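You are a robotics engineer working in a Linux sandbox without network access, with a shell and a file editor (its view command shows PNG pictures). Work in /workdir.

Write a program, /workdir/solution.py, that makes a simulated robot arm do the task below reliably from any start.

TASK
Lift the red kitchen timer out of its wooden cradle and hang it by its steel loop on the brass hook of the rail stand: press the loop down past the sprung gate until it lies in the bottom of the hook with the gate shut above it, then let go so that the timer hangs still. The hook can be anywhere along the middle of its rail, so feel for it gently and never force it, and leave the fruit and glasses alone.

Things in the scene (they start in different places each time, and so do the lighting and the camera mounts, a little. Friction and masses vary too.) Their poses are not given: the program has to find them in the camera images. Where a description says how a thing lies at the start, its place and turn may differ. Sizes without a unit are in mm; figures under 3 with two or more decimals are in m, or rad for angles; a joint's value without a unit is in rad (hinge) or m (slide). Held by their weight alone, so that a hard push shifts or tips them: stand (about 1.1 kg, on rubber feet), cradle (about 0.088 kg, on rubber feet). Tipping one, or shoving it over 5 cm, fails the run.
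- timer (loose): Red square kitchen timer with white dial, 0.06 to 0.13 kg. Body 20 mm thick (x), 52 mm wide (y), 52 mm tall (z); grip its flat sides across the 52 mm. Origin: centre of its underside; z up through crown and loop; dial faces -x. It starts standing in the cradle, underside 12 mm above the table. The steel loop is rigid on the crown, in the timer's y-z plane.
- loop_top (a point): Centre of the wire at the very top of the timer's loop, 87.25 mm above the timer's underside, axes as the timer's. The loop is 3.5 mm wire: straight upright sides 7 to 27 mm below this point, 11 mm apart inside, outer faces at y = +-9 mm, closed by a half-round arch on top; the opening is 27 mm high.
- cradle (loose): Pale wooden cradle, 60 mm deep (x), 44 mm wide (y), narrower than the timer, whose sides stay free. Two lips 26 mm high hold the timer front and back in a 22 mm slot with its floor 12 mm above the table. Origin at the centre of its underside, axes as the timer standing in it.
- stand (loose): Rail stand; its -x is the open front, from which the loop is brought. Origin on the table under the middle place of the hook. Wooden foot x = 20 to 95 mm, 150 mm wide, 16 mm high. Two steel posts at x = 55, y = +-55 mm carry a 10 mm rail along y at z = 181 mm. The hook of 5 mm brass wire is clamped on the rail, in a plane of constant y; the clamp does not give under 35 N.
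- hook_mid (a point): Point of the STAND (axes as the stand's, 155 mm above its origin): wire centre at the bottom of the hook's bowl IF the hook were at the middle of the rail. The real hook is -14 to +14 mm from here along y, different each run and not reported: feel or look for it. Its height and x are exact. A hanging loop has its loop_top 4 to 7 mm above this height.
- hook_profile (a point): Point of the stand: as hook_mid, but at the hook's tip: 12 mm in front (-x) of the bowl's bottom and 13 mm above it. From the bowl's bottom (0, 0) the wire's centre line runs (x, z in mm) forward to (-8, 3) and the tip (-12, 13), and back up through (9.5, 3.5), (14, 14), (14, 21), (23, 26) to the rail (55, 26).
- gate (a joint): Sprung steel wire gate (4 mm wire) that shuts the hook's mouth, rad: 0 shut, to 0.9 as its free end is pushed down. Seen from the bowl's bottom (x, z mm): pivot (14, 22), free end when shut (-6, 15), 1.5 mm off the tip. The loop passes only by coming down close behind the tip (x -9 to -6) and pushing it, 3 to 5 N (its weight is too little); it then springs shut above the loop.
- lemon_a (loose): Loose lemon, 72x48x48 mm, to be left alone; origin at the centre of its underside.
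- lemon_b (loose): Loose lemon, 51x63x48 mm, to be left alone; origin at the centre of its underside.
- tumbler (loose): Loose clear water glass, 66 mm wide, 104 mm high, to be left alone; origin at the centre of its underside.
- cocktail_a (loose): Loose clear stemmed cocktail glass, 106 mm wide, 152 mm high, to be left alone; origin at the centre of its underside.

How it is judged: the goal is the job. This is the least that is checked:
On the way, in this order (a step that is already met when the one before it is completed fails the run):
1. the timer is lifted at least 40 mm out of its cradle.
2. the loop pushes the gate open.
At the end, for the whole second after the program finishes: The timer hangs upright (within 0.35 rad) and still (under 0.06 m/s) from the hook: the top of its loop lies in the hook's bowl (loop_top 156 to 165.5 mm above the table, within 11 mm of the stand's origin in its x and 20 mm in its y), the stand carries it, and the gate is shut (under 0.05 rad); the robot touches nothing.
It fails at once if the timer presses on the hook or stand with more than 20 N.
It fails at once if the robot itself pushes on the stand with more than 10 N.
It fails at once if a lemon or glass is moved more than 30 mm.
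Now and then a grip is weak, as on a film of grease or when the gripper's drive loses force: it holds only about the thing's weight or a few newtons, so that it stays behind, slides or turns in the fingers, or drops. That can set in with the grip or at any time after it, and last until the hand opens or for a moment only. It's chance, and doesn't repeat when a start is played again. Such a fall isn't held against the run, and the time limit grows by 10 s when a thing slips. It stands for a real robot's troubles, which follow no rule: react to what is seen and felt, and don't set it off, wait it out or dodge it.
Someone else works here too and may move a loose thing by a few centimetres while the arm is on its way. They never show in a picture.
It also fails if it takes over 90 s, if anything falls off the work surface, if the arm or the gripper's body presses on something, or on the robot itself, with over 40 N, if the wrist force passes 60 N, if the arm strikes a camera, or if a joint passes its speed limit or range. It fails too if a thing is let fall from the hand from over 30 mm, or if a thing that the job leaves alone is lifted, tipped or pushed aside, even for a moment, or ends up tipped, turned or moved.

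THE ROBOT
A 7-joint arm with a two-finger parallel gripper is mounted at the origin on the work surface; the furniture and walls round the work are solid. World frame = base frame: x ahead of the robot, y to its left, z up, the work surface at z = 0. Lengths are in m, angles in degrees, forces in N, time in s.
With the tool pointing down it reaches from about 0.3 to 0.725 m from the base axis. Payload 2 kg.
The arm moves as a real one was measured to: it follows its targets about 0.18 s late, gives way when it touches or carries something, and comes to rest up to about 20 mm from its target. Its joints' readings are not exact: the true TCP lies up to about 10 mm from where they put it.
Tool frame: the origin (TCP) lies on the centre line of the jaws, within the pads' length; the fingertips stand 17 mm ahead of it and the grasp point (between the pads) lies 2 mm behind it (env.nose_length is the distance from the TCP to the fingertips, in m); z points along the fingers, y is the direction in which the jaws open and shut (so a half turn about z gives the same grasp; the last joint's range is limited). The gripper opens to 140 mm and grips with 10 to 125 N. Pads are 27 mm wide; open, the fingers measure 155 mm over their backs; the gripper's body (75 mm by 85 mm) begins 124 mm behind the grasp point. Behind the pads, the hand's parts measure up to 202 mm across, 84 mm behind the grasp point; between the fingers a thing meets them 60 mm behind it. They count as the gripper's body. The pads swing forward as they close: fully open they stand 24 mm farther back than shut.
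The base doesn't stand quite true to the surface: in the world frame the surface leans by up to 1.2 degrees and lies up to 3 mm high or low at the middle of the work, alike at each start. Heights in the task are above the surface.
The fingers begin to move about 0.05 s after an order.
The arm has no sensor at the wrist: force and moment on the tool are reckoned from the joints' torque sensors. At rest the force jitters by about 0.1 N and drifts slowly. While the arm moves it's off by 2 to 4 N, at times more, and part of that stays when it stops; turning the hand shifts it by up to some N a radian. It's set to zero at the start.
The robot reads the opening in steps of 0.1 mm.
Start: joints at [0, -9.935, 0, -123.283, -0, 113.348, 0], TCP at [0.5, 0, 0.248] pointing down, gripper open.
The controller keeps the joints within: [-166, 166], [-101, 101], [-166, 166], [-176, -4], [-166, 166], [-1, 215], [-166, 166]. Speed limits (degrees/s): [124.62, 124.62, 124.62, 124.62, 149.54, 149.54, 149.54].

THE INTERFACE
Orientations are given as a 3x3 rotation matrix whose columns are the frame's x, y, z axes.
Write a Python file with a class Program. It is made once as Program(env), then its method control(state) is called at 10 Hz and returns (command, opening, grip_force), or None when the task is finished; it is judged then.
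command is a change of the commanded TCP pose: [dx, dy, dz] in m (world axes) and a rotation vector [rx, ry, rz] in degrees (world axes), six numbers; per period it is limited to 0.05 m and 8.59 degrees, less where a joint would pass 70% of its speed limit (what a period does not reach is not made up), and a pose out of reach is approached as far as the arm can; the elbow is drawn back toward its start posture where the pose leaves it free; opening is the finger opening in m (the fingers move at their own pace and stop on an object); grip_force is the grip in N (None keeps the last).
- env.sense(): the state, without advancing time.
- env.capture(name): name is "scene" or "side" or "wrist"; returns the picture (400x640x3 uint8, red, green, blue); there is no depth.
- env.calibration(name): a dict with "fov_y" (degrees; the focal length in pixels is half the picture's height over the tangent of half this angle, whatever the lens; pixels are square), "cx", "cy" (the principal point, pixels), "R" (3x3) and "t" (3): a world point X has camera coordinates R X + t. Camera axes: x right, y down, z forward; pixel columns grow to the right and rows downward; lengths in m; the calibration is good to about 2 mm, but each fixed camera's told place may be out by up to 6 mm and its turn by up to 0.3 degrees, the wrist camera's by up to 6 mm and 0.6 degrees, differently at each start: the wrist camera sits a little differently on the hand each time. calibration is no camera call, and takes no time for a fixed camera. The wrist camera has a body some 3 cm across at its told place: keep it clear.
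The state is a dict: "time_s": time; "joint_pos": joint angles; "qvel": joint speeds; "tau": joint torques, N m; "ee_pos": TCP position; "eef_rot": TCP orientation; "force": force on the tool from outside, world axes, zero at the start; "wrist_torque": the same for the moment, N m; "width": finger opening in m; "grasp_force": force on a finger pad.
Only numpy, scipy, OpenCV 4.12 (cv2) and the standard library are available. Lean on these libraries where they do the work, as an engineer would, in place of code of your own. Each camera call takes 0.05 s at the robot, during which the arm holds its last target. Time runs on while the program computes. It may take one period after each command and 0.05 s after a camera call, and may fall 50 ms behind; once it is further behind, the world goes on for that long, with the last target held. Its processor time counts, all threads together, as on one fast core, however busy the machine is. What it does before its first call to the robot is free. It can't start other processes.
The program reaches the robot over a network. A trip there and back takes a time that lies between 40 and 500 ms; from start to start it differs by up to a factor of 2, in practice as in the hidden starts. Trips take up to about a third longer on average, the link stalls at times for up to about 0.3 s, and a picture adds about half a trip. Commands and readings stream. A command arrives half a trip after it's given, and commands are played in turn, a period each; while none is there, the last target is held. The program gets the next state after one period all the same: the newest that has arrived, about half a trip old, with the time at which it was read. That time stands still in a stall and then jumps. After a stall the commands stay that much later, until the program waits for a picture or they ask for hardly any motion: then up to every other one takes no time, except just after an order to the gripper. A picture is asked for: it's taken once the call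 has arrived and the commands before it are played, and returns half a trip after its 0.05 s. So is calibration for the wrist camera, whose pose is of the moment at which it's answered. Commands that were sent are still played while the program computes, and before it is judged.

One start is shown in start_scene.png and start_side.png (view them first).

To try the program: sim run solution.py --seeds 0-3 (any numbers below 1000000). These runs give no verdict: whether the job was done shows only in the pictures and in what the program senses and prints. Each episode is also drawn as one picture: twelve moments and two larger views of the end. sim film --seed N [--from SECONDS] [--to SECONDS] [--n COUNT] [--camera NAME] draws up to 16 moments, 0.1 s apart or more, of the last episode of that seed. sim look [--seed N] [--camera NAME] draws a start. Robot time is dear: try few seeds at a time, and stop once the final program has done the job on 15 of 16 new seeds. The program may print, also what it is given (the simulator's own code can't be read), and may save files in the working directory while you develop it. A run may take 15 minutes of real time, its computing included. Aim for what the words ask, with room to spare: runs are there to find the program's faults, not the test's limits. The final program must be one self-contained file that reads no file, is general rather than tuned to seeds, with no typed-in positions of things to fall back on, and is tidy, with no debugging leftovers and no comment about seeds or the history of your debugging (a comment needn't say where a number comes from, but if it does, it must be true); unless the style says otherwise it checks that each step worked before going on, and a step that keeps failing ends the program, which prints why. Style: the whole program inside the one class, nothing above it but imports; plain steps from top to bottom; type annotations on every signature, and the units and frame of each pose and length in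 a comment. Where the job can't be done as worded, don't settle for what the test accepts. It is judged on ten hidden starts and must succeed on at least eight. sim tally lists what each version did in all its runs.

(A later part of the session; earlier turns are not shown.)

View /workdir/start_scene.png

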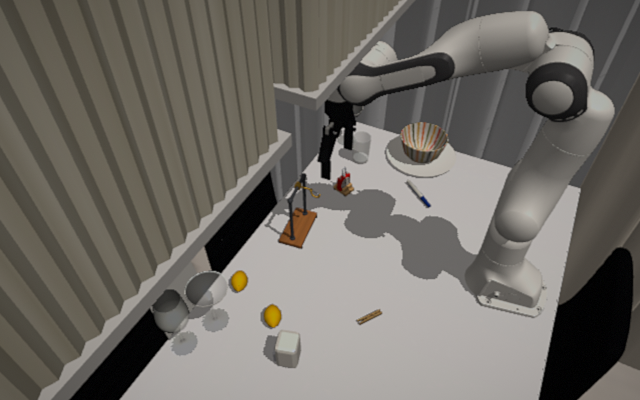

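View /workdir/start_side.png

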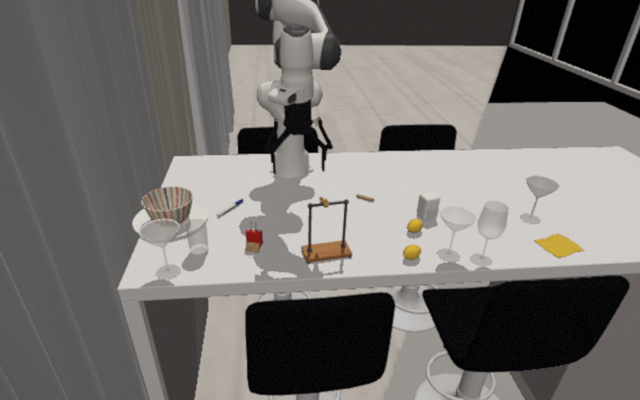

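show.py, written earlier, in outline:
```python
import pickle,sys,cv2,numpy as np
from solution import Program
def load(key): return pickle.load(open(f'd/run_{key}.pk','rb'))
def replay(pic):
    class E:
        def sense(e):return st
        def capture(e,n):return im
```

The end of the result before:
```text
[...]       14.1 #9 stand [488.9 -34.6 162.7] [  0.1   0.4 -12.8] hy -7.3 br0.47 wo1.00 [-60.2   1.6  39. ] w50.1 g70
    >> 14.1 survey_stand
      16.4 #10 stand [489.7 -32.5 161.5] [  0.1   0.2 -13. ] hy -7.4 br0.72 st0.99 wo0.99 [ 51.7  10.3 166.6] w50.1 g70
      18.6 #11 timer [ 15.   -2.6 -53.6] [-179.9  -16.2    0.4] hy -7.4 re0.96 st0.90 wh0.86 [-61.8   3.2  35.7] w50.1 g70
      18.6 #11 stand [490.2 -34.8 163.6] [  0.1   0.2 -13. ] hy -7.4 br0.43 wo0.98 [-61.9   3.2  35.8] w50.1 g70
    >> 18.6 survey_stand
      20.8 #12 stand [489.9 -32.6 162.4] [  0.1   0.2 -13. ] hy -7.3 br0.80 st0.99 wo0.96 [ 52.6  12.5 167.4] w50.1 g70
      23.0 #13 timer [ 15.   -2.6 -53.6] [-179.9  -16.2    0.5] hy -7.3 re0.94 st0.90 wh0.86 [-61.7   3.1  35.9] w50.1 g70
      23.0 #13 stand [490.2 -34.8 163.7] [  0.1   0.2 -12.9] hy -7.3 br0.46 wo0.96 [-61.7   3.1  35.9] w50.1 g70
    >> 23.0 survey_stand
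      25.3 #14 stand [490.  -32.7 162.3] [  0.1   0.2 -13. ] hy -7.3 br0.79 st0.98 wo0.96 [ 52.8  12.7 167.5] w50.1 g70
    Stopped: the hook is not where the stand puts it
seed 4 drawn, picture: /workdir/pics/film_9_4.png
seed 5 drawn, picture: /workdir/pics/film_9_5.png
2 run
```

```bash
cd /workdir; python3 - <<'E'
from show import *
O=[]
for key,i,nm in (('1138',9,'stand'),('6074',9,'stand'),('3544',9,'stand'),('2742',15,'timer'),('3544',16,'timer'),('6074',5,'timer')):
    log,pics,fits=load(key);P,v=replay(pics[i]);_,_,T,hy,sh,scr=[f for f in fits if f[0]==i and f[1]==nm][-1];P.hook_y=hy
    X,uv,n,c=P.contour(v,getattr(P,nm+'_parts')(),T,scr);off,ok=P.edges(v,uv,n,c,2);m=(c=='brass') if nm=='stand' else c!=''
    print(key,{k:(off[ok&(c==k)].mean().round(2),ok[c==k].mean().round(2)) for k in set(c)})
    ce=(uv[m].min(0)+uv[m].max(0))/2;z=600/(np.ptp(uv[m],axis=0).max()+14);a=ce-300/z
    o=cv2.warpAffine(np.ascontiguousarray(pics[i][1][...,::-1]),np.array([[z,0,-a[0]*z],[0,z,-a[1]*z]],float),(600,600),flags=cv2.INTER_CUBIC)
    for p,q,g in zip(uv,uv+n*off[:,None],ok):
        cv2.circle(o,tuple(((p-a)*z).round().astype(int)),2,(0,255,0) if g else (255,0,255),-1)
        if g:cv2.line(o,tuple(((p-a)*z).round().astype(int)),tuple(((q-a)*z).round().astype(int)),(255,255,0))
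    O.append(o[::-1,::-1])
cv2.imwrite('d/m.png',np.vstack([np.hstack(O[:3]),np.hstack(O[3:])]))
E
python3 show.py 2742 log 20 30 2
```

View /workdir/d/m.png

```text
1138 {'wood': (0.07, 1.0), 'brass': (-0.31, 0.4)}
6074 {'wood': (-0.01, 1.0), 'brass': (0.07, 0.5)}
3544 {'wood': (0.12, 0.97), 'brass': (0.12, 0.78), 'steel': (nan, 0.0)}
2742 {'white': (-0.14, 1.0), 'red': (0.12, 0.95), 'steel': (0.46, 0.73)}
3544 {'white': (-0.16, 1.0), 'red': (0.05, 0.91), 'steel': (0.28, 0.88)}
6074 {'white': (-0.19, 0.77), 'red': (-0.15, 0.81), 'steel': (0.13, 0.97)}
20.23 thread loop [-24.2   0.1  23.9] err [ 1.9 -0.6 -0.2] lead [10.5 -1.8  3.2] F [ 0.4  1.  -1.6] w49.9 g71
20.43 thread loop [-24.1  -0.   23.9] err [ 4.6 -0.7 -0.4] lead [14.5 -2.2  2.7] F [ 0.7  0.8 -1.6] w49.9 g71
20.62 thread loop [-23.3  -0.2  24. ] err [ 7.1 -0.6 -0.8] lead [18.3 -2.4  2.1] F [ 1.   1.1 -1.9] w49.9 g71
20.83 thread loop [-20.9  -0.7  23.9] err [ 8.3 -0.2 -1. ] lead [20.  -1.9  1.8] F [ 0.7  0.7 -0.9] w49.9 g71
21.02 thread loop [-17.6  -0.9  23.7] err [ 8.1  0.1 -0.9] lead [20.4 -1.4  1.7] F [ 0.1  1.3 -1.4] w49.9 g71
21.23 thread loop [-13.5  -0.8  23.2] err [ 6.3  0.3 -0.6] lead [17.4 -0.5  2.1] F [-0.1  0.9 -0.3] w49.9 g71
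21.43 thread loop [-9.5 -0.5 22.6] err [ 3.   0.2 -0.1] lead [12.3 -0.   2.8] F [ 0.   1.9 -0.9] w49.9 g71
21.63 thread loop [-6.4  0.1 22.2] err [-0.1 -0.1  0.3] lead [ 6.1 -0.9  4.9] F [ 0.1  1.4 -2.6] w49.9 g71
21.82 thread loop [-4.5  0.6 21.9] err [-2.  -0.5  0.6] lead [ 1.6 -1.7  5.6] F [ 0.6  2.1 -2.1] w49.9 g71
22.03 thread loop [-4.1  0.9 21.8] err [-2.5 -0.7  0.8] lead [ 0.4 -2.3  6. ] F [ 0.2  1.9 -1.7] w49.9 g71
22.15 thread loop [-4.1  0.9 21.8] err [-2.5 -0.7  0.8] lead [ 0.  -2.5  6.1] F [ 0.1  1.9 -1.7] w49.9 g71
22.43 thread loop [-4.1  0.8 21.8] err [-2.5 -0.7  0.8] lead [-0.5 -2.6  6.3] F [ 0.4  2.1 -1.6] w49.9 g71
22.63 thread loop [-4.1  0.8 21.8] err [-2.5 -0.6  0.8] lead [-1.3 -2.8  6.5] F [ 0.3  2.  -1.9] w49.9 g71
22.83 thread loop [-4.1  0.7 21.8] err [-2.5 -0.6  0.8] lead [-2.  -3.   6.8] F [ 0.3  2.1 -1.6] w49.9 g71
23.02 thread loop [-4.1  0.7 21.8] err [-2.5 -0.5  0.8] lead [-2.8 -2.6  7. ] F [ 0.3  1.8 -1.4] w49.9 g71
23.23 thread loop [-4.   0.6 21.8] err [-2.5 -0.4  0.8] lead [-3.6 -2.   7.2] F [-0.   2.  -1.7] w49.9 g71
23.42 feel loop [-4.   0.4 21.6] err [-2.5 -0.3  0.8] lead [-4.  -2.2  7.3] F [ 0.   1.8 -1.7] w49.9 g71
23.99 feel loop [-4.3  0.3 21.8] err [-1.5 -0.3  0.3] lead [-3.  -2.1  6.9] F [ 0.   1.2 -2.2] w49.9 g71
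24.06 press loop [-4.3  0.3 21.8] err [-2.2 -0.1 -0.6] lead [-1.9 -1.   5.7] F [ 0.2  1.1 -2.4] w49.9 g71
24.39 press loop [-4.4  0.3 21.8] err [-2.2 -0.1 -1.8] lead [-0.6 -0.9  4.4] F [ 0.4  1.1 -2.3] w49.9 g71
24.59 press loop [-4.6  0.3 21.7] err [-2.  -0.1 -2.9] lead [ 0.2 -0.9  1.8] F [ 0.5  1.4 -1.9] w49.9 g71
24.78 press loop [-5.4  0.2 20.9] err [-1.  -0.1 -3.3] lead [ 2.1 -1.  -1.8] F [-0.7  1.9 -1.9] w49.9 g71
24.99 press loop [-6.3  0.  19.9] err [-0.1  0.  -3.5] lead [ 1.9 -1.1 -4.9] F [-0.4  1.1 -2. ] w49.9 g71
25.19 press loop [-6.9 -0.1 18.8] err [ 0.4  0.1 -3.6] lead [ 1.4 -1.2 -7.7] F [-0.2  1.3 -2.7] w49.9 g71
25.39 press loop [-8.  -0.4 17. ] err [ 1.6  0.2 -3. ] lead [ 3.8 -0.9 -7.6] F [ 0.4  0.8 -2.1] w49.9 g71
25.58 press loop [-9.6 -0.6 14.1] err [ 3.3  0.4 -1.4] lead [ 8.2 -0.6 -5.4] F [ 0.3  0.5 -1.4] w49.9 g71
25.78 press loop [-10.   -0.3  12.8] err [ 3.8 -0.  -1.2] lead [ 9.6 -1.4 -5.3] F [-0.8  0.7  2.5] w49.9 g71
25.99 press loop [-9.9 -0.3 12.7] err [ 4.  -0.1 -2.4] lead [10.6 -1.6 -6.9] F [-1.4  0.4  3.1] w49.9 g71
26.19 press loop [-9.7 -0.2 12.7] err [ 4.  -0.2 -3.5] lead [11.6 -1.9 -8.6] F [-2.1  0.4  4. ] w49.9 g71
26.39 press loop [-8.3  0.2 12.7] err [ 2.6 -0.5 -4.7] lead [ 10.8  -2.6 -10.6] F [-1.  -0.1  2.6] w49.9 g71
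26.58 press loop [-5.8  0.2  9.9] err [ 0.  -0.3 -3.1] lead [ 4.6 -2.8 -8.9] F [-1.2 -0.8  2.1] w49.9 g71
26.79 press loop [-4.9 -0.1  7.3] err [-0.5 -0.  -1.7] lead [ 2.7 -2.6 -7.3] F [-0.6 -1.3  1.2] w49.9 g71
26.92 press loop [-4.3 -0.3  5.5] err [-1.   0.3 -1.1] lead [ 2.  -1.7 -6.5] F [ 0.5 -1.7 -0.8] w49.9 g71
27.19 press loop [-2.7 -0.2  2.2] err [0. 0. 0.] lead [ 2.4 -1.3  5.4] F [ 1.4 -0.2 -0. ] w49.9 g71
27.38 press loop [-2.3 -0.1  1.8] err [-0.4 -0.   0.4] lead [-0.5 -1.2  7.1] F [ 1.6 -0.2 -0.1] w49.9 g71
27.58 press loop [-2.3 -0.1  1.6] err [-0.5 -0.1  0.6] lead [-0.9 -1.4  7.1] F [ 1.7 -0.1  0.6] w49.9 g71
28.27 press loop [-2.6 -0.4  2.8] err [0.  0.1 1.3] lead [-0.5 -1.1  9.4] F [-0.1  0.2 -2.3] w49.9 g71
28.42 press loop [-2.6 -0.4  2.8] err [1.3 0.3 3.3] lead [ 1.1 -0.7 11.7] F [-0.2  0.2 -1.9] w49.9 g71
28.42 press loop [-2.6 -0.4  2.8] err [1.6 0.3 3.7] lead [ 1.4 -0.6 12. ] F [-0.2  0.2 -1.9] w49.9 g71
28.86 press loop [-2.4 -0.4  3.4] err [1.4 0.3 3.1] lead [ 1.8 -0.5 10.5] F [ 0.1  1.  -2.2] w49.9 g71
29.07 press loop [-1.8 -0.3  4.2] err [0.7 0.3 2.3] lead [ 1.6 -0.5  9.4] F [ 0.1  0.4 -2.3] w49.9 g71
29.25 press loop [-0.7 -0.   5.4] err [-0.6  0.   1.2] lead [ 0.3 -0.7  8.4] F [-0.2 -0.2 -2.5] w49.9 g71
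29.46 feel loop [-0.5  0.1  5.5] err [-0.8 -0.   1. ] lead [ 0.1 -0.8  8.2] F [-0.1 -0.  -2.5] w49.9 g71
29.66 let_go loop [0. 0. 0.] err [-0.9 -0.   0.9] lead [ 0.1 -0.8  8. ] F [ 0.  -0.2 -2.7] w49.9 g71
<stdin>:6: RuntimeWarning: Mean of empty slice.
numpy/_core/_methods.py:144: RuntimeWarning: invalid value encountered in scalar divide
  ret = ret.dtype.type(ret / rcount)
```

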